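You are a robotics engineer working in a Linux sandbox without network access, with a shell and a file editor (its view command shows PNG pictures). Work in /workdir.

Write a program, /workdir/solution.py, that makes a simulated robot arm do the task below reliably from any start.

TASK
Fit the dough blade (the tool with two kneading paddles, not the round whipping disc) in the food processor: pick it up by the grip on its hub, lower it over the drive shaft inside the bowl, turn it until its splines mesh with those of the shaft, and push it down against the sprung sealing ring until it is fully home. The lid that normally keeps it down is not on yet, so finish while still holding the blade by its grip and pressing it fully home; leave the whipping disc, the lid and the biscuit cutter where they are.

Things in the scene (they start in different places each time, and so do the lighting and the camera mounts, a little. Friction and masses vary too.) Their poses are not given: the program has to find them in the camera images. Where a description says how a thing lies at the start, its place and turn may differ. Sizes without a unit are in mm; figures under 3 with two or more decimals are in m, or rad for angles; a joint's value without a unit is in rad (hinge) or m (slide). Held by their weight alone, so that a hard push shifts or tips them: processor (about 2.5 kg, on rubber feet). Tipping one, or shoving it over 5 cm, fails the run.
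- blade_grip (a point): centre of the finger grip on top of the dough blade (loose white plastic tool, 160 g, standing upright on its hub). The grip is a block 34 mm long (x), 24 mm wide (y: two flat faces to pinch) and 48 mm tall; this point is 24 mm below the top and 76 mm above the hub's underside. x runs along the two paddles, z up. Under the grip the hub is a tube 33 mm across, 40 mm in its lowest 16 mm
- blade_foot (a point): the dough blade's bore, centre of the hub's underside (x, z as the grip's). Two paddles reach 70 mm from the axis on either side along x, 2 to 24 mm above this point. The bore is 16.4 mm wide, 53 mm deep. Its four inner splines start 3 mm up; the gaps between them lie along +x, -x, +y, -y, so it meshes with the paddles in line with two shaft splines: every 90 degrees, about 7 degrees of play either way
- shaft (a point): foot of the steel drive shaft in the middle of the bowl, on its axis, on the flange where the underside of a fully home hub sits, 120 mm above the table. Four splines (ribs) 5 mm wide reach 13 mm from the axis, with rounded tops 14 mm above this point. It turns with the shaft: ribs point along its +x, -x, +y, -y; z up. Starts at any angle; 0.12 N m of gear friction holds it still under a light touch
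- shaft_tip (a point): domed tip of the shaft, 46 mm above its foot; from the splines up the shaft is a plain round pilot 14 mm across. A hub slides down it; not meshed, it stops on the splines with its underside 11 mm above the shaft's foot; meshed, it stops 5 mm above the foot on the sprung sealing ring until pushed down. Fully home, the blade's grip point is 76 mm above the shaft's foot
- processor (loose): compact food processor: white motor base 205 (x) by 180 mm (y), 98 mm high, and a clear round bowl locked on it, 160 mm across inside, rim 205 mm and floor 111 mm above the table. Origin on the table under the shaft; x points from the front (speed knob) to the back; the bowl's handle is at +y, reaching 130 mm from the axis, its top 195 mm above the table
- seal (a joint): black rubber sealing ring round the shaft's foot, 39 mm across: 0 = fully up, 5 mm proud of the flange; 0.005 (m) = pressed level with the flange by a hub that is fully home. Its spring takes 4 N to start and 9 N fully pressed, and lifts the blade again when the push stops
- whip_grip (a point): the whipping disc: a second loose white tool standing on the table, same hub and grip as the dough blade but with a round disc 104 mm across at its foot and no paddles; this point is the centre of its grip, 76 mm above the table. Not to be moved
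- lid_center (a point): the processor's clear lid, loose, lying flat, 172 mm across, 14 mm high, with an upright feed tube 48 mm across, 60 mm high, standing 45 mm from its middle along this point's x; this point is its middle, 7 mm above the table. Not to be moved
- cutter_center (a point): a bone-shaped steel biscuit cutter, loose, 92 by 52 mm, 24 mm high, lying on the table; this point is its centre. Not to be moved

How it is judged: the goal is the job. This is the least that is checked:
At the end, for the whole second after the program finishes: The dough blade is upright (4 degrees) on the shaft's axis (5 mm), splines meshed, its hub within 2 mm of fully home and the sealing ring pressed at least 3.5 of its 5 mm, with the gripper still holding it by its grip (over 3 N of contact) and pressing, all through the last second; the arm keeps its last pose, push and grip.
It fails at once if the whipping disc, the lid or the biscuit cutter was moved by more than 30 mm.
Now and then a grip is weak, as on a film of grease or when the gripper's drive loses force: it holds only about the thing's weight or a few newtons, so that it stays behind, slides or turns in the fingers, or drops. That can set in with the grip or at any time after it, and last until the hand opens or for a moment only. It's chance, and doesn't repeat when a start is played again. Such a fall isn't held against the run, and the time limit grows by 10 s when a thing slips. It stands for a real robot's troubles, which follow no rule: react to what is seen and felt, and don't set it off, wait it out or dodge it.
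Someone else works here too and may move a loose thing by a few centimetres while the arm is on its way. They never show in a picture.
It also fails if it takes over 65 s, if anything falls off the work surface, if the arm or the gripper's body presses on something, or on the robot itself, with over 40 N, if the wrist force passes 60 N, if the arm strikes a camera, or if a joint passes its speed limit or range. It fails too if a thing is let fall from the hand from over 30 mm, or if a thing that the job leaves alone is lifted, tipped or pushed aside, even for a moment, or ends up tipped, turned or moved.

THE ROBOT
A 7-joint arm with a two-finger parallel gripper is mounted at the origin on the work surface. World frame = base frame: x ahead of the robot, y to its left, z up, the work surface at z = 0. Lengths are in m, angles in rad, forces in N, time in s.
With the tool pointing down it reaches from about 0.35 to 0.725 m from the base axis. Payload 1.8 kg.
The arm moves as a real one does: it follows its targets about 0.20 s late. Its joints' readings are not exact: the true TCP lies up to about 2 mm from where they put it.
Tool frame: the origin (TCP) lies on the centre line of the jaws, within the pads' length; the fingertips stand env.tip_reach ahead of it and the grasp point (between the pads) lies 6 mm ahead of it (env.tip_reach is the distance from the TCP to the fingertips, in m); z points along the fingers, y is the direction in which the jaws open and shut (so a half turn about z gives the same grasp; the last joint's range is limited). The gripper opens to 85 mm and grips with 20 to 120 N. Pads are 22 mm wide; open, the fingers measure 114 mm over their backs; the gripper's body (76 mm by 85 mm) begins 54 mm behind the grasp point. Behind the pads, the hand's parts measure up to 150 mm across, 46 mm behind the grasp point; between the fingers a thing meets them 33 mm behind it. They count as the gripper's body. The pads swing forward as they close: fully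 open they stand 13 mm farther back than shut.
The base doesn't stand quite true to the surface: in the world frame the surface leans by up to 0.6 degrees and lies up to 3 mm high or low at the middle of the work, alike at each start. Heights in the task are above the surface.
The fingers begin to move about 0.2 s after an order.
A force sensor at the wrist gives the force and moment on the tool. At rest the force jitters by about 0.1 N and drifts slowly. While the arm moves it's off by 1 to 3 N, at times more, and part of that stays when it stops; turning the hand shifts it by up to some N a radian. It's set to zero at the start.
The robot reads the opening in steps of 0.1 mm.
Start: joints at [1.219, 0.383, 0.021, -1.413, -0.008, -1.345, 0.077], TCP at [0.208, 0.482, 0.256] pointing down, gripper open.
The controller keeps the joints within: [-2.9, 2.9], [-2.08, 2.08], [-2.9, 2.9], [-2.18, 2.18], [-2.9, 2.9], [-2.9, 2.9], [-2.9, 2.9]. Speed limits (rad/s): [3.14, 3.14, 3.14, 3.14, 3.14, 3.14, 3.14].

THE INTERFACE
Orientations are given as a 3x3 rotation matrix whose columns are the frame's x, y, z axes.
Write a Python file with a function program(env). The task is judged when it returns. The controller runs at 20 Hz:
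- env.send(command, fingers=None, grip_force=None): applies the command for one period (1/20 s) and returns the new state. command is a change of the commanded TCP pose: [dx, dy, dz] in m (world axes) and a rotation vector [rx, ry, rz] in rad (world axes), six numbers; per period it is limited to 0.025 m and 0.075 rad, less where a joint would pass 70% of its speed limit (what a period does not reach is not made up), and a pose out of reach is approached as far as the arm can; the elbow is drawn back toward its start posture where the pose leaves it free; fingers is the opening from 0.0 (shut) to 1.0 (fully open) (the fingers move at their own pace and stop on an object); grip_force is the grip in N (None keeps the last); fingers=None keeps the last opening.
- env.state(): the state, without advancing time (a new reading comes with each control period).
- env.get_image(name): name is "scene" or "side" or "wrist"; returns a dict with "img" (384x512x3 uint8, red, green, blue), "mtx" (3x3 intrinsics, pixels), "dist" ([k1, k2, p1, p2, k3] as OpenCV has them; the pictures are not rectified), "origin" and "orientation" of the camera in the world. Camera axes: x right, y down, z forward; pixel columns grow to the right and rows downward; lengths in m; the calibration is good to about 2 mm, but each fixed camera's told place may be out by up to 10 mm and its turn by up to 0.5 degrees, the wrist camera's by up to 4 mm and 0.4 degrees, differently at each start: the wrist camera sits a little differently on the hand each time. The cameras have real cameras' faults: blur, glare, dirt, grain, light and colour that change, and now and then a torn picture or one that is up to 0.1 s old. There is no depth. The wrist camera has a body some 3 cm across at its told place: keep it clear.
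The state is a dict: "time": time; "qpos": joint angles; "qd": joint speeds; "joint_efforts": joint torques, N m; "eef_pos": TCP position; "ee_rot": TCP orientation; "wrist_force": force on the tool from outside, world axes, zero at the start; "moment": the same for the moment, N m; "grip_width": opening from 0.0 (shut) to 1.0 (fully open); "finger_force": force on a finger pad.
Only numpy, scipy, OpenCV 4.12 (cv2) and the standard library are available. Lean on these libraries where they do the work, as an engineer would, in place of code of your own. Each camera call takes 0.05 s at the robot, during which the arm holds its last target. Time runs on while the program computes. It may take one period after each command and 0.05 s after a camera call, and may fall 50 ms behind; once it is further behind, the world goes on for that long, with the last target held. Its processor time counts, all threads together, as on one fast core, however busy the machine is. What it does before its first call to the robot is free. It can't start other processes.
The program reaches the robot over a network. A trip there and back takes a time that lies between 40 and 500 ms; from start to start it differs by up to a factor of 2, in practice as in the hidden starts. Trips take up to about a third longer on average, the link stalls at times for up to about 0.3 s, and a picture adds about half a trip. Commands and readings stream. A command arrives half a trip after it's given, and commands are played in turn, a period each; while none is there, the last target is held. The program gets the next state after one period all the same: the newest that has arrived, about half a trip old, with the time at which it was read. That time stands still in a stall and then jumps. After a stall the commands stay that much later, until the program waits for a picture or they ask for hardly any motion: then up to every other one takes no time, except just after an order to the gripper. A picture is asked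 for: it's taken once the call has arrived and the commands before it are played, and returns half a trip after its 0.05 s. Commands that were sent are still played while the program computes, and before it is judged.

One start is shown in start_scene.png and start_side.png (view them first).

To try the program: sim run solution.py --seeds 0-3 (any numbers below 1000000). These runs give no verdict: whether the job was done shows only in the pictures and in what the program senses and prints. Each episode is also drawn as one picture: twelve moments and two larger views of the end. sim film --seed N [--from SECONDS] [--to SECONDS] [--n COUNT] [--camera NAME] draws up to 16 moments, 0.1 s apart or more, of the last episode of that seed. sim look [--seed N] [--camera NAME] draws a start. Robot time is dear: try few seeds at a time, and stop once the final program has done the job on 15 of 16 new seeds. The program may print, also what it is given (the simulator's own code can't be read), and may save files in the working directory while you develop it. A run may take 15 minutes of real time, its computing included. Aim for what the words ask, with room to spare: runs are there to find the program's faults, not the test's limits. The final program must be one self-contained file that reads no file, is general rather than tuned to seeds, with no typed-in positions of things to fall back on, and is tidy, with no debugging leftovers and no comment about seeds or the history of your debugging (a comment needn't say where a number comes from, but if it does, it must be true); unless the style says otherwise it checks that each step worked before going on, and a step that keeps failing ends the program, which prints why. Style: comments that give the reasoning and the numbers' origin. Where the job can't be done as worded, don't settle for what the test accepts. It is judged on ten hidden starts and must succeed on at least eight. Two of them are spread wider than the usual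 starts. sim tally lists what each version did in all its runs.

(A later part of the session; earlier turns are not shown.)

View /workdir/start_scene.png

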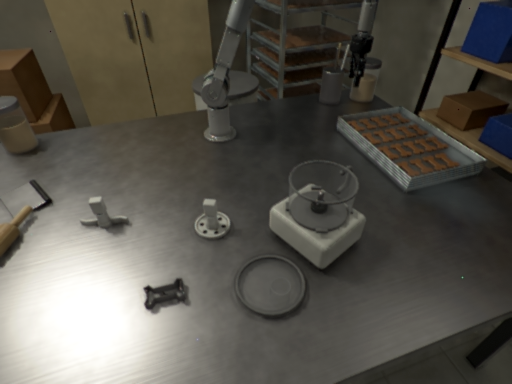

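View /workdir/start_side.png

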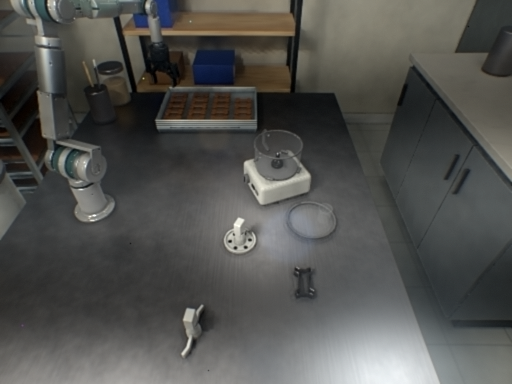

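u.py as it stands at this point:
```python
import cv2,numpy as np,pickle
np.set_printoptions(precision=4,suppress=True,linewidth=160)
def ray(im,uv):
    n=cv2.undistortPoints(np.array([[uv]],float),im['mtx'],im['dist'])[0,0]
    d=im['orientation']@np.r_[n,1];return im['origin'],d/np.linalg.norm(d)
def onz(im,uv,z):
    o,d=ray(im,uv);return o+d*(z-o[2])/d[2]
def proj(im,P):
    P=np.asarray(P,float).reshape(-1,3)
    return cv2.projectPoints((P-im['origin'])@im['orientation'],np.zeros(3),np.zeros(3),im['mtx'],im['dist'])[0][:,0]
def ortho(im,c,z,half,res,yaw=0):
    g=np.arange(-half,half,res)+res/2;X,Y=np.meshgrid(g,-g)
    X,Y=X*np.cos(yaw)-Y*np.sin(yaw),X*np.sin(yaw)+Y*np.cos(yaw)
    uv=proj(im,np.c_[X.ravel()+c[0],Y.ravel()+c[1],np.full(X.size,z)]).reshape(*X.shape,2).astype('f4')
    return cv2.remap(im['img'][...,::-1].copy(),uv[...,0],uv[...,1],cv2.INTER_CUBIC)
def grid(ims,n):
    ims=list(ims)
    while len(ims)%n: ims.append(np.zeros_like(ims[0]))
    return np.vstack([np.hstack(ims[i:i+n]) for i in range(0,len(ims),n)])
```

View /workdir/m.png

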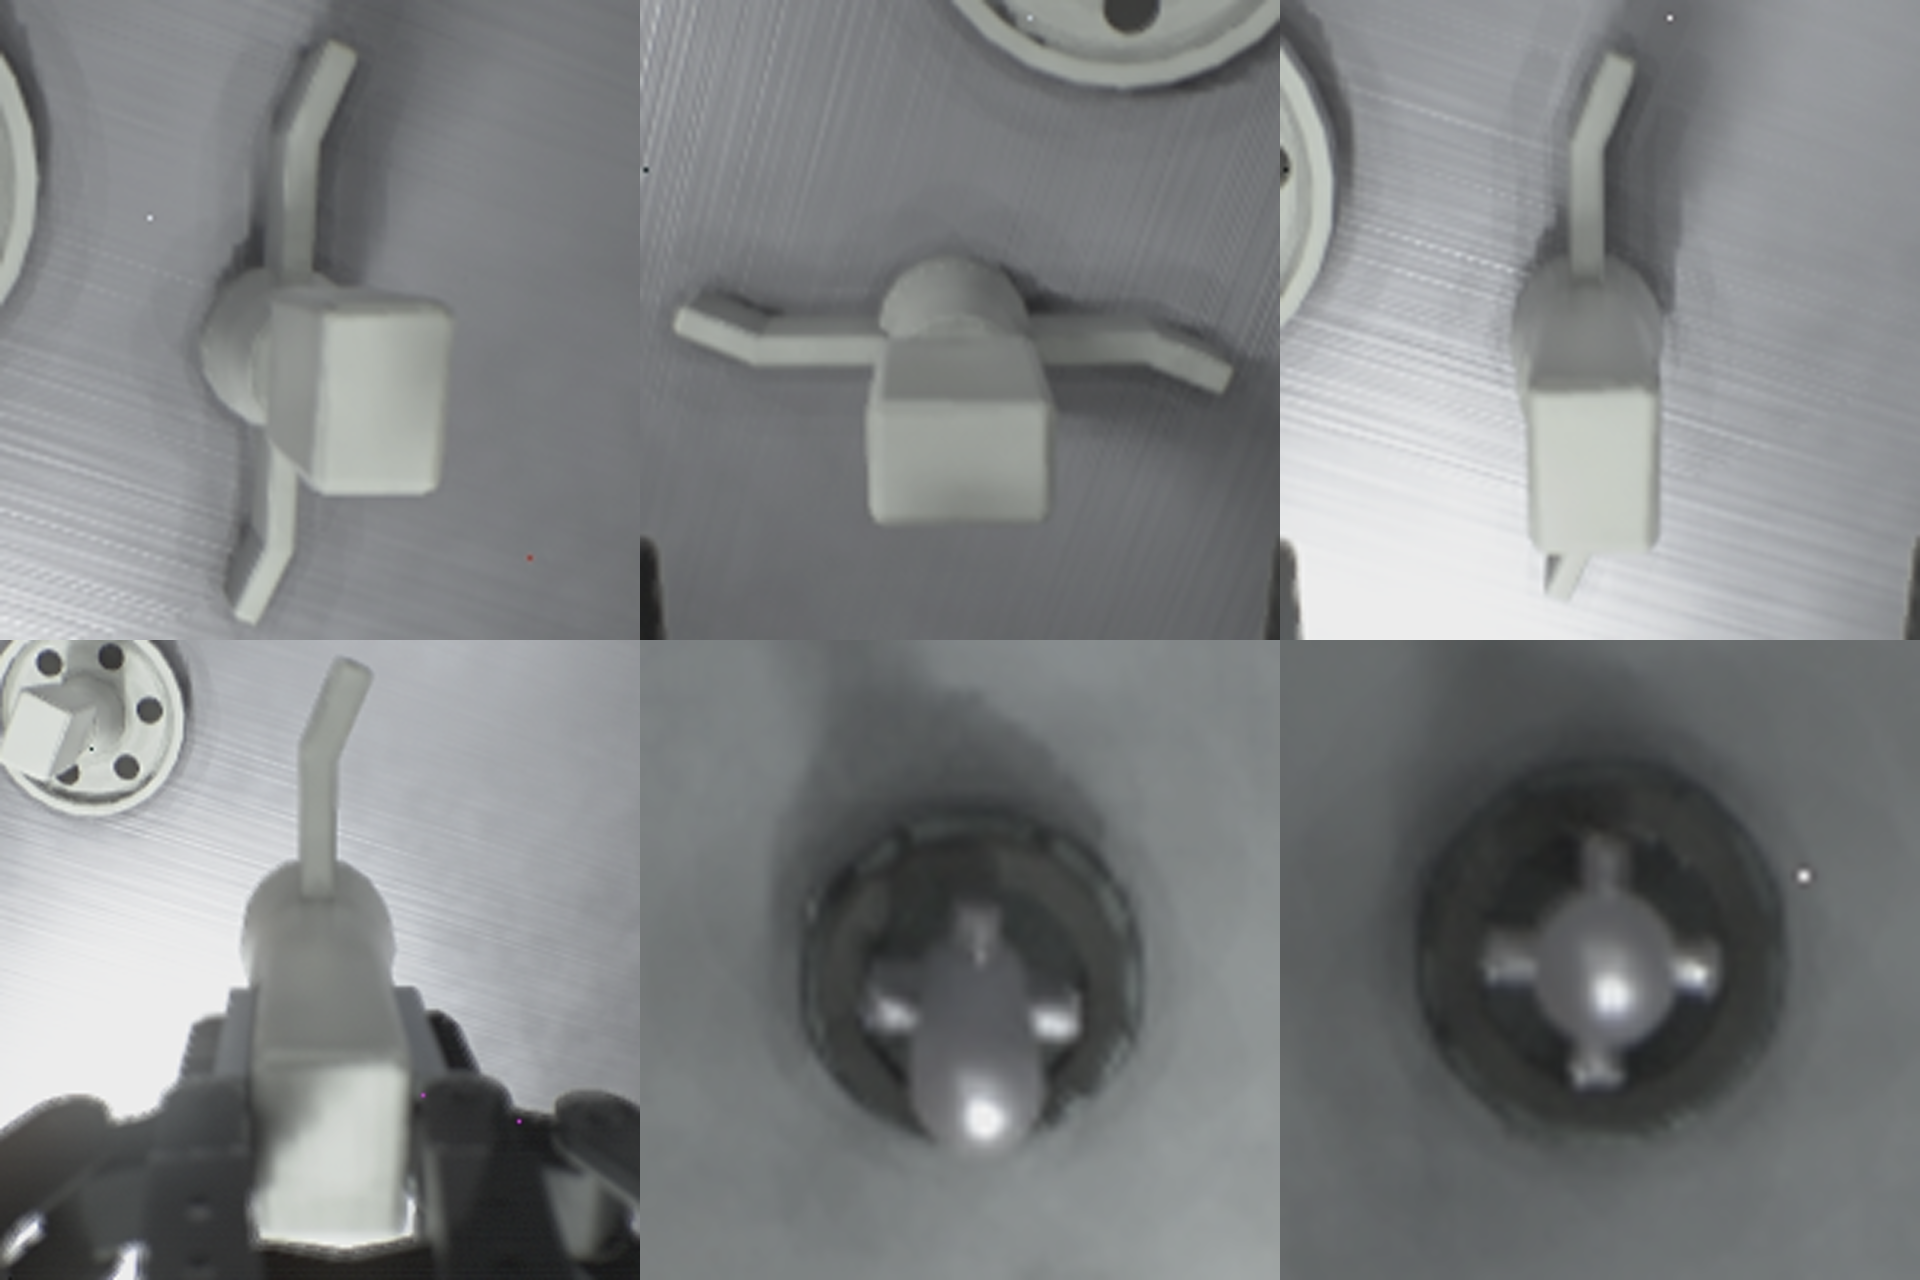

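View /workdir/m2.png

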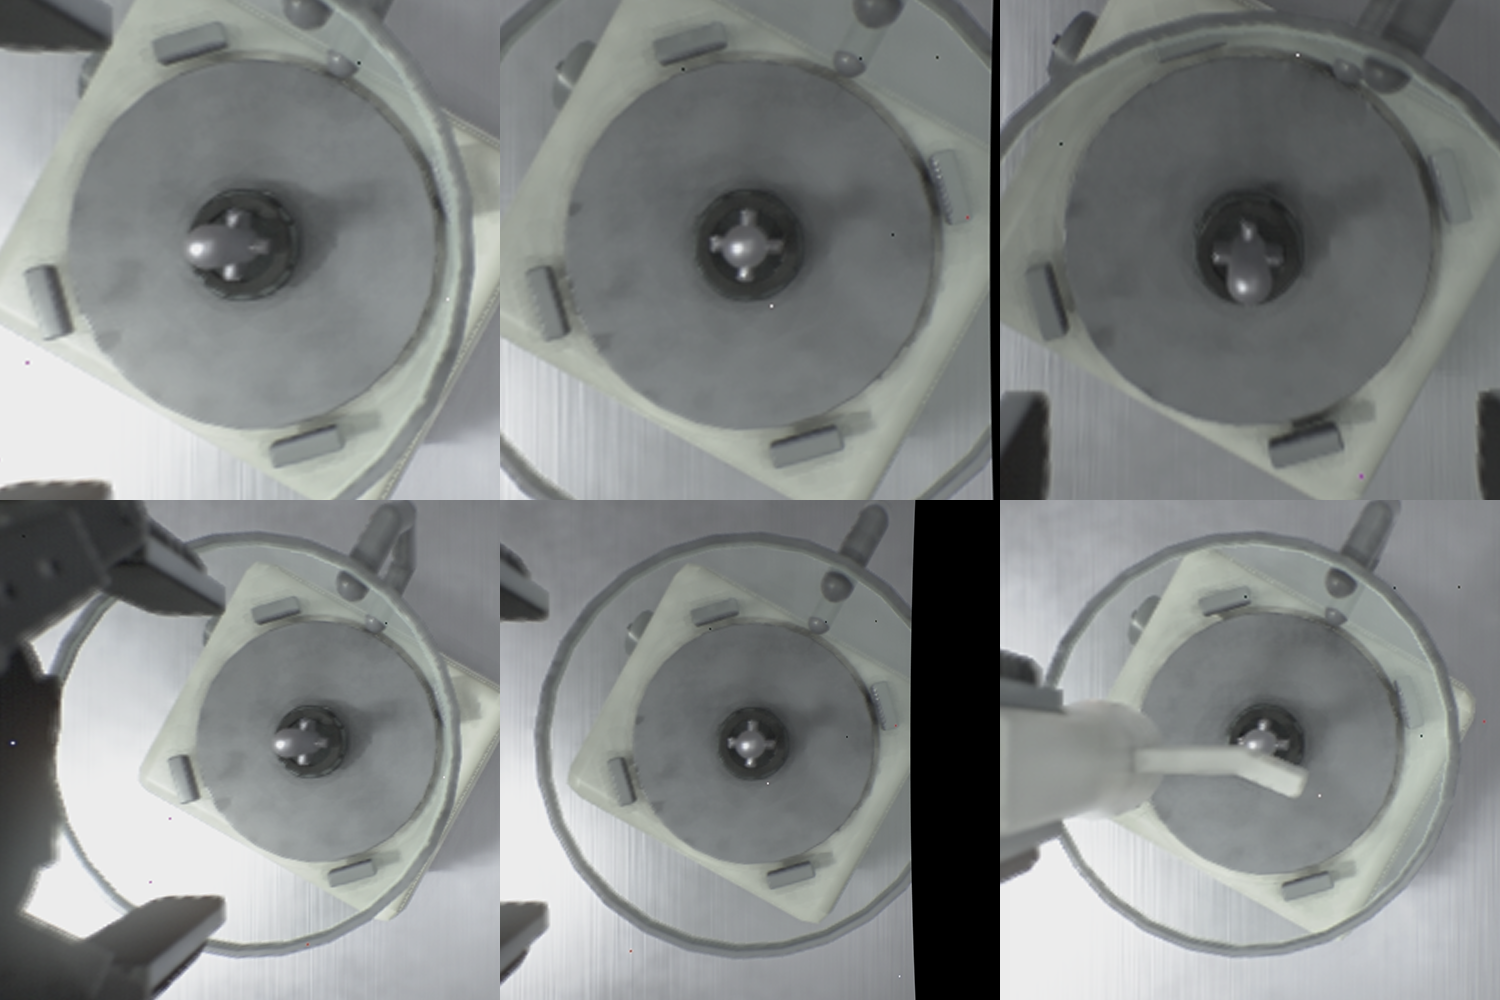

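```bash
cd /workdir; cat > cal.py <<'E'
from u import *
from scipy.optimize import least_squares
o,l=pickle.load(open('data/ex2.pkl','rb'))
I=[x[1] for x in o];St=[x[2] for x in o]
# circles: radial edge search + bundle with camera offset
def shifted(k,d):
    im=dict(I[k]);im['origin']=im['origin']+St[k]['ee_rot']@d;return im
a=np.linspace(0,2*np.pi,120,endpoint=False)
circ=np.array([[.081,.203,-1],[.0855,.203,1],[.074,.108,1],[.0218,.116,1]])
x=np.r_[.528,.205,0,0,0,circ[:,:2].ravel()]
ks=[0,1,2,3,4,13,14,15,16]
for it in range(4):
  obs=[]
  for k in ks:
    im=shifted(k,np.r_[x[2:4],0]);g=cv2.GaussianBlur(I[k]['img'].mean(2).astype('f4'),(0,0),.7)
    for j in range(4):
        r,z=x[5+2*j:7+2*j];dr=np.linspace(-1,1,41)*(.004 if it==0 else .002)
        R=r+dr[None];P=np.stack([x[0]+R*np.cos(a)[:,None],x[1]+R*np.sin(a)[:,None],z+0*R*a[:,None]],-1)
        uv=proj(im,P).reshape(120,41,2).astype('f4');v=cv2.remap(g,uv[...,0],uv[...,1],cv2.INTER_CUBIC)
        d=np.gradient(v,axis=1)*circ[j,2];i=d.argmax(1);ok=(i>1)&(i<39)&(d.max(1)>.25)&(uv[:,20,1]<240)&(uv[:,20,1]>5)
        q=uv[np.arange(120),i][ok];n=cv2.undistortPoints(q[:,None].astype(float),im['mtx'],im['dist'])[:,0]
        obs.append((k,j,np.c_[n,np.ones(len(n))]@im['orientation'].T))
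  def res(x):
    out=[]
    for k,j,D in obs:
        O=shifted(k,np.r_[x[2:4],0])['origin'];r,z=x[5+2*j:7+2*j];P=O+D*((z-O[2])/D[:,2:]);out.append((np.hypot(*(P[:,:2]-x[:2]).T)-r)*1e3)
    return np.concatenate(out)
  f=least_squares(res,x,loss='cauchy',f_scale=.5,x_scale=1e-3);x=f.x;print(x*1e3,np.median(abs(f.fun)))
d=np.r_[x[2:4],0]
def tri(L):
    A=0;b=0
    for k,uv in L:
        O,D=ray(shifted(k,d),uv);M=np.eye(3)-np.outer(D,D);A=A+M;b=b+M@O
    return np.linalg.solve(A,b)
c6=lambda u,v:(6,(245+u/4-.375,50+v/4-.375));c7=lambda u,v:(7,(185+(u-640)/4-.375,100+v/4-.375));c8=lambda u,v:(8,(185+(u-1280)/4-.375,100+v/4-.375))
pts={'g++':[c6(324,308),c7(1052,402),c8(1530,388)],'g+-':[c6(452,310),c7(1047,522),c8(1658,390)],'g--':[c6(437,494),c7(872,523),c8(1657,552)],'g-+':[c6(318,494),c7(868,402),c8(1533,553)],
'tip+':[c6(331,39),c7(1234,369),c8(1609,53)],'tip-':[c6(358,54),c7(1223,394),c8(1636,65)],'knee-':[c6(320,150),c7(1148,364),c8(1604,152)],'knee+':[c6(286,143),c7(1155,338),c8(1572,144)],
'btip':[c6(256,624),c7(673,329),c8(1564,600)],'bknee':[c6(294,555),c7(755,364)]}
W={k:tri(v) for k,v in pts.items()};c=np.mean([W[k] for k in list(W)[:4]],0);e=W['g++']+W['g+-']-W['g--']-W['g-+'];y=np.arctan2(e[1],e[0]);print(c,np.degrees(y))
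Rz=np.array([[np.cos(y),-np.sin(y),0],[np.sin(y),np.cos(y),0],[0,0,1]])
for k in W:print(k,(W[k]-c)@Rz*1e3+[0,0,100])
E
python3 cal.py
```

```bash
cd /workdir; cat > ex3.py <<'E'
import numpy as np, pickle, time,os
from scipy.spatial.transform import Rotation as Rot
def Rt(a,t=0): return np.array([[np.cos(a),np.sin(a),0],[np.sin(a),-np.cos(a),0],[0,0,-1.]])@Rot.from_euler('y',t).as_matrix()
def program(env):
    np.set_printoptions(precision=4,suppress=True)
    s=env.state();out=[]
    for n in ['scene','side']: out.append((n,env.get_image(n),env.state()))
    cp=np.array(s['eef_pos']);cR=np.array(s['ee_rot'])
    def go(p,R,n,w=8):
        nonlocal cp,cR
        d=(np.array(p)-cp);r=Rot.from_matrix(R@cR.T).as_rotvec()
        u=np.linspace(0,1,n+1);u=u*u*(3-2*u)
        for k in np.diff(u): cp=cp+d*k;env.send(np.r_[d*k,r*k])
        cR=R
        for i in range(w): env.send(np.zeros(6))
        im=env.get_image('wrist');s=env.state();out.append(('wrist',im,s));print(s['time'],s['eef_pos']-cp,s['qpos'])
    go([.40,.12,.40],Rt(0,.35),36)
    go([.40,-.15,.40],Rt(0,.35),22)
    pickle.dump(out,open('data/sv_%d.pkl'%len([f for f in os.listdir('data') if f.startswith('sv')])+str(os.getpid()),'wb'))
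E
sim run ex3.py --seeds 5-8; ls data; python3 -c "
from u import *
import glob
cv2.imwrite('m.png',grid([x[1]['img'][...,::-1] for f in sorted(glob.glob('data/sv*')) for x in pickle.load(open(f,'rb'))],4))"
```

View /workdir/m.png

```text
[527.0706 207.859   -0.2372   0.1574   0.6953  81.7425 199.013   85.3752 202.5967  75.9069 103.2295  22.3082 115.588 ] 0.392827823169406
[  526.9758   208.0462    -0.2417     0.1224 40734.271     82.0485   198.0082    85.5149   202.2046    76.227    102.6496    22.4874   115.2702] 0.3757580815393624
[     526.961       208.0621       -0.2869        0.1091 -1548115.4363       82.0307      197.9955       85.4568      202.3604       76.1912      102.8879
       22.5071      114.9215] 0.38810336256365346
[      526.9515       208.0636        -0.2793         0.1125 -86694472.3435        82.0226       198.0158        85.4794       202.3171        76.1918
       102.9101        22.4821       115.0177] 0.38933874617244624
[ 0.5405 -0.2579  0.096 ] 18.573126516016877
g++ [ 16.8055  11.3323 100.398 ]
g+- [ 16.013  -11.3323 101.16  ]
g-- [-16.6419 -11.5289  99.2089]
g-+ [-16.1765  11.5289  99.233 ]
tip+ [71.4414 -6.84   26.1471]
tip- [ 68.473  -12.9468  27.1392]
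knee- [48.8798 -5.1386 26.1164]
knee+ [50.6399  2.2175 25.887 ]
btip [-68.8838   6.8427  23.7985]
bknee [-47.6728  -0.4828  32.8091]
```

```text
seed 5: ran (5.94 s)
  peaks (forces smoothed over 0.04 s; joint_speed as a share of its limit): {'wrist_N': 2.41, 'joint_speed': 0.39}
  printed:
    2.8 [ 0.003  -0.0007  0.0047] [ 0.83   -0.0566 -0.306  -1.5975 -0.209  -1.296   0.5505]
    4.5833 [ 0.0035 -0.0007  0.005 ] [ 0.2479  0.0025 -0.5639 -1.5141  0.1019 -1.2817 -0.3322]
seed 6: ran (6.08 s)
  peaks (forces smoothed over 0.04 s; joint_speed as a share of its limit): {'wrist_N': 4.42, 'joint_speed': 0.36}
  printed:
    3.0 [ 0.003  -0.0007  0.0047] [ 0.8294 -0.0566 -0.3053 -1.5975 -0.2091 -1.2959  0.5501]
    4.7333 [ 0.0033 -0.0011  0.005 ] [ 0.248   0.0023 -0.5646 -1.5142  0.1017 -1.2817 -0.3306]
seed 7: ran (5.79 s)
  peaks (forces smoothed over 0.04 s; joint_speed as a share of its limit): {'wrist_N': 2.53, 'joint_speed': 0.39}
  printed:
    2.7417 [ 0.003  -0.0007  0.0047] [ 0.83   -0.0566 -0.306  -1.5975 -0.209  -1.296   0.5505]
    4.45 [ 0.0035 -0.0008  0.005 ] [ 0.2466  0.0023 -0.5628 -1.5141  0.1019 -1.2817 -0.3323]
seed 8: ran (6.36 s)
  peaks (forces smoothed over 0.04 s; joint_speed as a share of its limit): {'wrist_N': 2.45, 'joint_speed': 0.4}
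  printed:
    3.1833 [ 0.0035 -0.0007  0.0055] [ 0.8284 -0.0567 -0.3045 -1.596  -0.2098 -1.2956  0.5499]
    4.975 [ 0.0033 -0.0008  0.0045] [ 0.2447  0.0022 -0.5612 -1.5153  0.1019 -1.2818 -0.3324]
seed 5 drawn, picture: /workdir/pics/film_6_5.png
seed 6 drawn, picture: /workdir/pics/film_6_6.png
seed 7 drawn, picture: /workdir/pics/film_6_7.png
seed 8 drawn, picture: /workdir/pics/film_6_8.png
4 run
ex1.pkl
ex2.pkl
sv_0.pkl3900
sv_1.pkl3902
sv_2.pkl3906
sv_3.pkl3905
```

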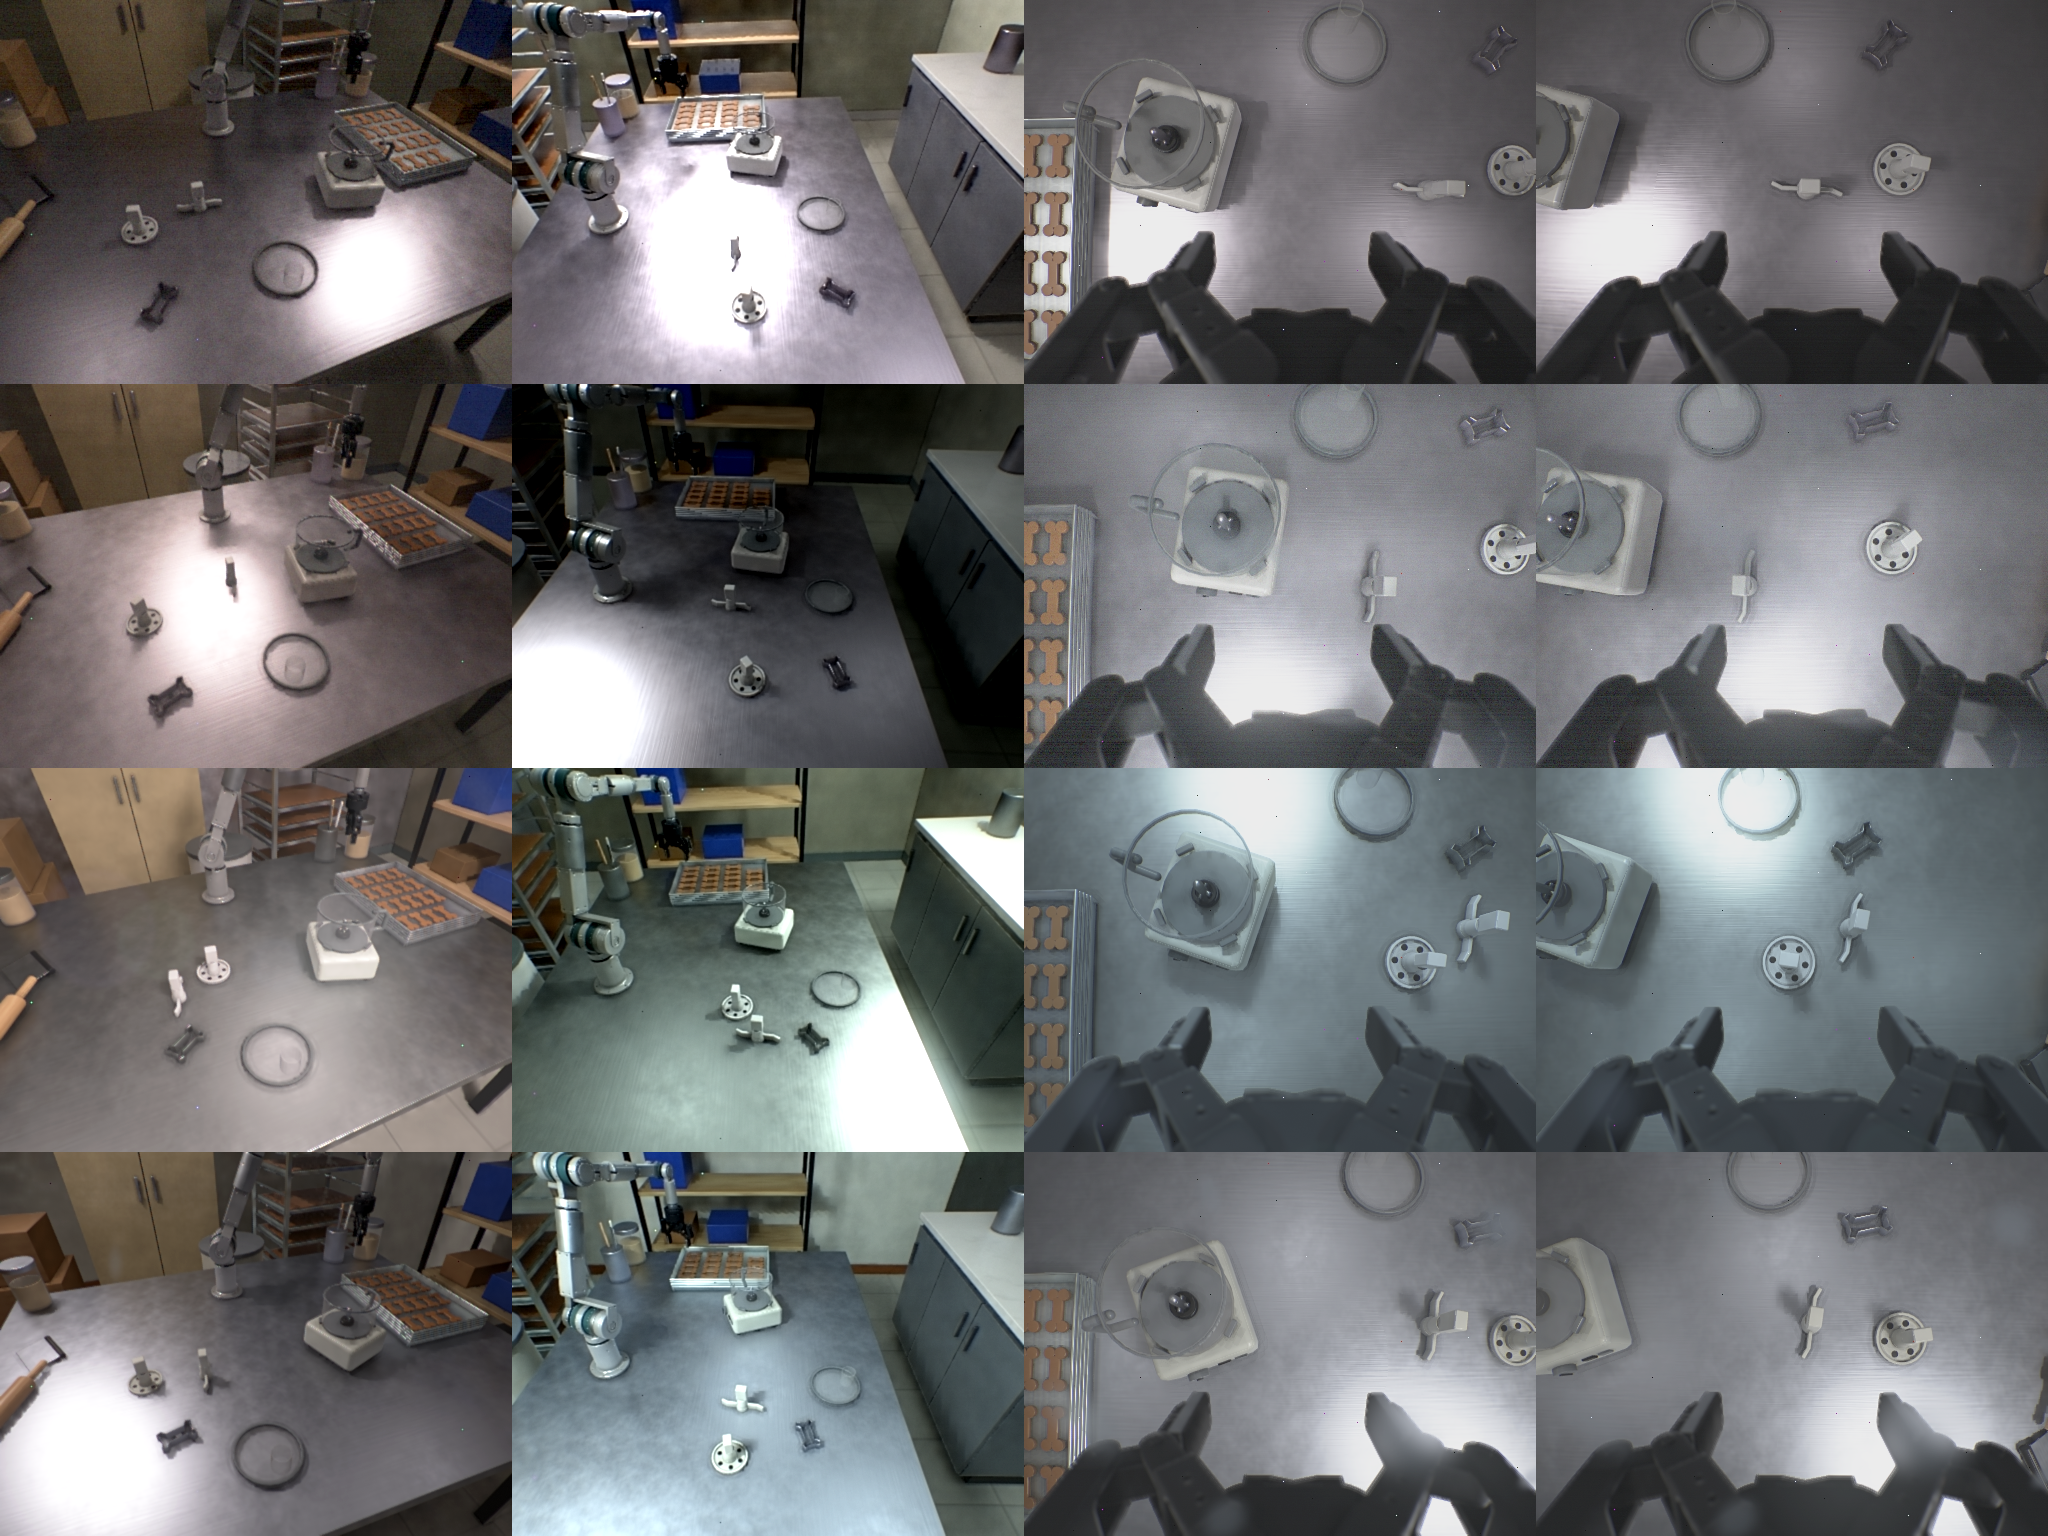

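```bash
cd /workdir; cat > vis.py <<'E'
import cv2
import numpy as np
from scipy.optimize import differential_evolution
from scipy.spatial.transform import Rotation

cv2.setNumThreads(1)  # all threads' time is charged, so more of them gain nothing
MM = 1e-3

# ----------------------------------------------------------------------------- shapes
# White plastic on shiny steel is now brighter, now darker than its background, so things are
# found by their edges alone. An edge model is an array of rows (point, unit tangent).


def rot_z(angle):
    return Rotation.from_rotvec([0, 0, angle]).as_matrix()


def line(a, b, step=3 * MM):
    a, b = np.asarray(a, float), np.asarray(b, float)
    length = np.linalg.norm(b - a)
    count = max(2, round(length / step))
    share = (np.arange(count)[:, None] + 0.5) / count
    return np.hstack([a + share * (b - a), np.tile((b - a) / length, (count, 1))])


def circle(radius, z, count):
    a = np.arange(count) * 2 * np.pi / count
    return np.c_[radius * np.cos(a), radius * np.sin(a), np.full(count, z), -np.sin(a), np.cos(a), 0 * a]


def outline(corners, z, step=3 * MM):
    return np.vstack([line([*a, z], [*b, z], step) for a, b in zip(corners, corners[1:])])


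class Blade:
    """The dough blade in the frame of its foot."""

    def __init__(s, gx=16.7, gy=11.7, t=3.5, knee=49, tipx=69.5, tipy=-9, top=24, top2=24, low=2,low2=2):
        grip = np.array([[1, 1], [-1, 1], [-1, -1], [1, -1], [1, 1]]) * [gx * MM, gy * MM]
        e=np.array([tipx-knee,tipy]);e=e/np.hypot(*e);n=np.array([-e[1],e[0]]);k=np.array([n[0]/(1+n[1]),1]);tip=np.array([tipx,tipy])
        paddle = np.array([[20, t], [knee,0]+t*k, tip+t*n, tip-t*n, [knee,0]-t*k, [20, -t]]) * MM
        zs=np.array([top,top,top2,top2,top,top])*MM
        P=np.c_[paddle,zs]
        one=np.vstack([line(a,b) for a,b in zip(P,P[1:])])
        s.levels = [outline(grip, 100 * MM, 2 * MM), np.vstack([one,one*[-1,-1,1,-1,-1,1]])]
        uprights = [line([*c, 54 * MM], [*c, 98 * MM], 4 * MM) for c in grip[:4]]
        s.edges = np.vstack(s.levels + uprights + [circle(20 * MM, 0, 32)])
        s.yaws = np.radians(np.arange(0, 180, 7.5))

    def visible(s, eye):
        """The edges that the grip and the hub don't hide from an eye in the blade's frame."""
        sight = eye - s.edges[:, :3]
        sight /= np.linalg.norm(sight, axis=1, keepdims=True)
        x, y, z = (s.edges[:, None, :3] + sight[:, None] * np.arange(2, 130, 2)[:, None] * MM).T / MM
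        grip = (abs(x) < 16.2) & (abs(y) < 11.2) & (z > 52) & (z < 99.5)
        hub = np.hypot(x, y) < np.select([z < 16, z < 52], [19.7, 16.5], 0)
        return s.edges[~(grip | hub).any(axis=0)]


class Bowl:
    def __init__(s):
        s.levels = [np.vstack([circle(82 * MM, 203 * MM, 48), circle(85.5 * MM, 207.3 * MM, 48)]),
                    circle(76.2 * MM, 108 * MM, 96), circle(22.5 * MM, 120 * MM, 48)]
        s.edges = np.vstack(s.levels)
        s.yaws = [0.0]

    def visible(s, eye):
        return s.edges


BLADE, BOWL = Blade(), Bowl()


def edge_field(img, blur):
    """Per pixel (cos 2a, sin 2a) of the gradient's direction a, times a strength of 0 to 1."""
    smooth = cv2.GaussianBlur(img, (0, 0), blur)
    gx, gy = cv2.Sobel(smooth, -1, 1, 0, scale=1 / 8), cv2.Sobel(smooth, -1, 0, 1, scale=1 / 8)
    xx, yy, xy = (cv2.transform(p, np.full((1, 3), 1 / 3)) for p in (gx * gx, gy * gy, gx * gy))
    power = xx + yy
    floor = 1.0 + 4 * np.median(power[::4, ::4])
    scale = cv2.dilate(power, np.ones((3, 3), np.uint8)) + floor
    return cv2.merge([(xx - yy) / scale, 2 * xy / scale])


class View:
    def __init__(s, shot):
        s.mtx, s.origin, s.rot = shot["mtx"], shot["origin"], shot["orientation"]
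        s.img = cv2.undistort(shot["img"], s.mtx, shot["dist"]).astype(np.float32)
        s.field = edge_field(s.img, 0.9)
        s.wide_field = cv2.GaussianBlur(s.field, (0, 0), 1.5)

    def project(s, points):
        p = (points - s.origin) @ (s.mtx @ s.rot.T).T
        return (p[..., :2] / p[..., 2:]).astype(np.float32)

    def plan(s, corner, z, size, pitch):
        """The picture laid onto the level plane at height z; columns run along x, rows along y."""
        plane = np.c_[[pitch, 0, 0], [0, pitch, 0], np.r_[corner, z] - s.origin]
        return cv2.warpPerspective(s.img, s.mtx @ s.rot.T @ plane, size,
                                   flags=cv2.INTER_LINEAR | cv2.WARP_INVERSE_MAP, borderMode=cv2.BORDER_REPLICATE)

    def support(s, edges, pos, rot, field):
        """For each of N poses, how well the picture's edges bear out the model's (-1 to 1)."""
        points = pos[:, None] + edges[:, :3] @ rot.transpose(0, 2, 1)
        uv = s.project(points)
        du, dv = (s.project(points + edges[:, 3:] @ rot.transpose(0, 2, 1) * MM) - uv).transpose(2, 0, 1)
        f = cv2.remap(field, uv, None, cv2.INTER_LINEAR)
        return ((f[..., 0] * (dv * dv - du * du) - f[..., 1] * 2 * du * dv) / (du * du + dv * dv + 1e-9)).mean(axis=1)

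    def scan(s, model, centre, half, z, count):
        pitch = 2 * MM
        margin = 45
        corner = np.asarray(centre[:2]) - half - margin * pitch
        size = tuple(int(n) + 2 * margin for n in np.broadcast_to(2 * np.asarray(half) / pitch, 2))
        fields = [cv2.GaussianBlur(edge_field(s.plan(corner, z + level[:, 2].mean(), size, pitch), 0.7), (0, 0), 0.8)
                  for level in model.levels]
        fields = [cv2.split(f) for f in fields]
        cols, rows = size[0] - 2 * margin, size[1] - 2 * margin
        scores = np.zeros((len(model.yaws), rows, cols), np.float32)
        for score, yaw in zip(scores, model.yaws):
            turn = rot_z(yaw).T
            for level, (cos2, sin2) in zip(model.levels, fields):
                part = np.zeros_like(score)
                cells = np.rint(level[:, :3] @ turn / pitch).astype(int) + margin
                for (i, j, _), (tx, ty, _) in zip(cells, level[:, 3:] @ turn):
                    window = np.s_[j:j + rows, i:i + cols]
                    cv2.scaleAdd(cos2[window], ty * ty - tx * tx, part, part)
                    cv2.scaleAdd(sin2[window], -2 * tx * ty, part, part)
                score += np.sqrt(np.maximum(part / len(level), 0))
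        best = scores.max(axis=0)
        j, i = np.nonzero(best == cv2.dilate(best, np.ones((15, 15), np.uint8)))
        order = np.argsort(-best[j, i])[:count]
        return [(np.r_[corner + (np.array([i[k], j[k]]) + margin) * pitch, z], model.yaws[scores[:, j[k], i[k]].argmax()],best[j[k],i[k]])
                for k in order]

    def fit(s, model, pos, rot, shift, turn):
        """Best pose within +-shift and +-turn (a rotation vector), both in the model's own axes."""
        span = np.r_[shift, turn]
        free = span > 0
        edges = model.visible((s.origin - pos) @ rot)

        def poses(x):
            step = np.zeros((x.shape[1], 6))
            step[:, free] = x.T * span[free]
            return pos + step[:, :3] @ rot.T, rot @ Rotation.from_rotvec(step[:, 3:]).as_matrix()

        def cost(x):
            return -s.support(edges, *poses(x), s.field + 0 if 0 else s.mixed)

        s.mixed = 0.5*(s.field+s.wide_field)
        result = differential_evolution(cost, [(-1, 1)] * free.sum(), x0=np.zeros(free.sum()), popsize=14, maxiter=30,
                                        tol=0.003, polish=False, vectorized=True, updating="deferred", rng=0)
        pos, rot = poses(result.x[:, None])
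        return pos[0], rot[0], float(s.support(edges, pos, rot, s.field)[0])
E
cat > t1.py <<'E'
from u import *
from vis import *
import glob,time
def draw(v,model,pos,rot,half=70,Z=3):
    e=model.visible((v.origin-pos)@rot);uv=v.project(pos+e[:,:3]@rot.T);c=uv.mean(0)
    M=np.array([[Z,0,(half-c[0])*Z],[0,Z,(half-c[1])*Z]]);im=cv2.warpAffine(v.img[...,::-1].astype('u1'),M,(2*half*Z,)*2,flags=cv2.INTER_CUBIC)
    for p in uv@M[:,:2].T+M[:,2]: cv2.circle(im,tuple(int(round(q)) for q in p),1,(0,0,255),-1)
    return im
if __name__=='__main__':
  ims=[]
  for f in sorted(glob.glob('data/sv*')):
    o=pickle.load(open(f,'rb'))
    for k in (2,3):
        t=time.process_time();v=View(o[k][1]);print(f,k,'view',time.process_time()-t)
        for m in (BLADE,BOWL):
            t=time.process_time();c=v.scan(m,[.56,v.origin[1]],np.array([.22,.3]),0,3);t1=time.process_time()-t;best=None
            for p,y,sc in c:
                t=time.process_time();r=v.fit(m,p,rot_z(y),[.004,.004,.008],[0,0,.12 if m is BLADE else 0])
                print('  ',type(m).__name__,p,'%.2f'%sc,r[0],'%.2f'%r[2],'t %.2f %.2f'%(t1,time.process_time()-t))
                if best is None or r[2]>best[2]:best=r
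            ims.append(draw(v,m,*best[:2]))
  cv2.imwrite('m.png',grid(ims,4))
E
python3 t1.py
```

View /workdir/m.png

```text
data/sv_0.pkl3900 2 view 0.013195458999999965
   Blade [ 0.462  -0.1741  0.    ] 1.19 [ 0.4639 -0.1784 -0.0008] 0.53 t 0.09 0.03
   Blade [0.556  0.2219 0.    ] 1.08 [0.5535 0.2191 0.0074] 0.24 t 0.09 0.03
   Blade [0.446  0.3399 0.    ] 1.07 [ 0.4451  0.3442 -0.0041] 0.28 t 0.09 0.02
   Bowl [0.542  0.3039 0.    ] 1.87 [ 0.5422  0.3064 -0.0038] 0.43 t 0.02 0.02
   Bowl [0.36   0.2779 0.    ] 1.19 [0.3601 0.2765 0.0044] 0.15 t 0.02 0.01
   Bowl [ 0.37   -0.0401  0.    ] 1.16 [ 0.3704 -0.0395  0.0008] 0.12 t 0.02 0.01
data/sv_0.pkl3900 3 view 0.00705840499999999
   Blade [ 0.466  -0.1798  0.    ] 1.20 [ 0.469  -0.1815 -0.008 ] 0.52 t 0.08 0.02
   Blade [ 0.378  -0.0298  0.    ] 1.04 [ 0.3776 -0.0333  0.008 ] 0.26 t 0.08 0.03
   Blade [0.45   0.1502 0.    ] 1.00 [ 0.4506  0.154  -0.0076] 0.28 t 0.08 0.02
   Bowl [0.408  0.0622 0.    ] 1.12 [0.4095 0.0582 0.0077] 0.15 t 0.01 0.02
   Bowl [ 0.372  -0.3118  0.    ] 1.12 [ 0.3698 -0.315  -0.0042] 0.12 t 0.01 0.02
   Bowl [ 0.35   -0.2678  0.    ] 1.11 [ 0.3508 -0.266   0.0069] 0.12 t 0.01 0.01
data/sv_1.pkl3902 2 view 0.007582085999999988
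   Blade [ 0.44   -0.0619  0.    ] 1.27 [ 0.4403 -0.0647 -0.007 ] 0.54 t 0.08 0.03
   Blade [0.664  0.2221 0.    ] 0.96 [ 0.6655  0.2218 -0.0014] 0.18 t 0.08 0.02
   Blade [ 0.47   -0.0339  0.    ] 0.95 [ 0.4703 -0.0359 -0.0075] 0.14 t 0.08 0.02
   Bowl [0.536  0.2061 0.    ] 1.82 [0.5369 0.2063 0.0011] 0.43 t 0.02 0.02
   Bowl [0.584  0.1821 0.    ] 1.10 [ 0.5851  0.1827 -0.0075] 0.12 t 0.02 0.01
   Bowl [0.482  0.2061 0.    ] 0.93 [0.4858 0.2021 0.0075] 0.10 t 0.02 0.02
data/sv_1.pkl3902 3 view 0.007382835999999893
   Blade [ 0.442  -0.0659  0.    ] 1.19 [ 0.443  -0.0619 -0.0064] 0.53 t 0.08 0.02
   Blade [0.502  0.1061 0.    ] 1.02 [ 0.5033  0.1099 -0.0054] 0.18 t 0.08 0.02
   Blade [0.55   0.0981 0.    ] 1.02 [ 0.5528  0.1017 -0.0065] 0.17 t 0.08 0.02
   Bowl [0.518  0.1421 0.    ] 1.04 [ 0.522   0.1453 -0.0059] 0.13 t 0.02 0.03
   Bowl [ 0.49   -0.3279  0.    ] 0.93 [ 0.4925 -0.3318 -0.0052] 0.10 t 0.02 0.02
   Bowl [0.5    0.0841 0.    ] 0.87 [ 0.5014  0.087  -0.0057] 0.11 t 0.02 0.01
data/sv_2.pkl3906 2 view 0.007640526000000092
   Blade [0.576  0.1579 0.    ] 1.12 [0.5755 0.1577 0.0041] 0.30 t 0.08 0.01
   Blade [0.506  0.1439 0.    ] 1.02 [0.5094 0.1413 0.008 ] 0.31 t 0.08 0.03
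   Blade [0.498  0.3099 0.    ] 1.01 [0.4982 0.3105 0.001 ] 0.29 t 0.08 0.02
   Bowl [0.562  0.2399 0.    ] 1.91 [0.5612 0.2408 0.0003] 0.51 t 0.02 0.02
   Bowl [0.52   0.2059 0.    ] 1.25 [ 0.5236  0.2055 -0.0079] 0.20 t 0.02 0.01
   Bowl [0.516  0.2479 0.    ] 1.06 [0.5173 0.2465 0.    ] 0.13 t 0.02 0.01
data/sv_2.pkl3906 3 view 0.006228445000000082
   Blade [ 0.528  -0.2676  0.    ] 1.23 [ 0.5285 -0.2706 -0.0073] 0.51 t 0.07 0.02
   Blade [0.506  0.1284 0.    ] 1.05 [0.5083 0.1263 0.0018] 0.18 t 0.07 0.01
   Blade [ 0.766  -0.1736  0.    ] 1.03 [ 0.7626 -0.1762 -0.0079] 0.30 t 0.07 0.03
   Bowl [ 0.638  -0.0776  0.    ] 1.05 [ 0.634  -0.0786  0.0074] 0.13 t 0.02 0.02
   Bowl [ 0.694  -0.1136  0.    ] 1.05 [ 0.6971 -0.1143 -0.0045] 0.13 t 0.02 0.01
   Bowl [ 0.692  -0.0776  0.    ] 0.99 [ 0.6953 -0.0777 -0.0074] 0.12 t 0.02 0.02
data/sv_3.pkl3905 2 view 0.0070235859999998596
   Blade [ 0.498  -0.1659  0.    ] 1.04 [ 0.4995 -0.1699 -0.0042] 0.24 t 0.07 0.03
   Blade [0.618  0.2281 0.    ] 0.95 [0.6171 0.2231 0.0063] 0.31 t 0.07 0.02
   Blade [0.586  0.2061 0.    ] 0.95 [0.5838 0.205  0.0034] 0.30 t 0.07 0.01
   Bowl [0.518  0.2741 0.    ] 1.74 [0.5181 0.2732 0.0027] 0.36 t 0.02 0.01
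   Bowl [ 0.34   -0.0919  0.    ] 1.12 [ 0.338  -0.0927 -0.0044] 0.15 t 0.02 0.02
   Bowl [ 0.34   -0.0319  0.    ] 1.00 [ 0.3378 -0.0297  0.0062] 0.11 t 0.02 0.01
data/sv_3.pkl3905 3 view 0.006868075999999945
   Blade [ 0.5    -0.1897  0.    ] 1.34 [ 0.5033 -0.1916 -0.0077] 0.59 t 0.09 0.02
   Blade [ 0.414  -0.3777  0.    ] 0.97 [ 0.4142 -0.3814 -0.0077] 0.33 t 0.09 0.02
   Blade [ 0.404  -0.3477  0.    ] 0.97 [ 0.4016 -0.344  -0.0031] 0.24 t 0.09 0.02
   Bowl [ 0.34   -0.3057  0.    ] 0.98 [ 0.3373 -0.3026  0.0069] 0.11 t 0.02 0.02
   Bowl [ 0.34   -0.2637  0.    ] 0.97 [ 0.3393 -0.2601  0.0079] 0.10 t 0.02 0.02
   Bowl [ 0.34   -0.3637  0.    ] 0.94 [ 0.3399 -0.3656 -0.0038] 0.14 t 0.02 0.01
```

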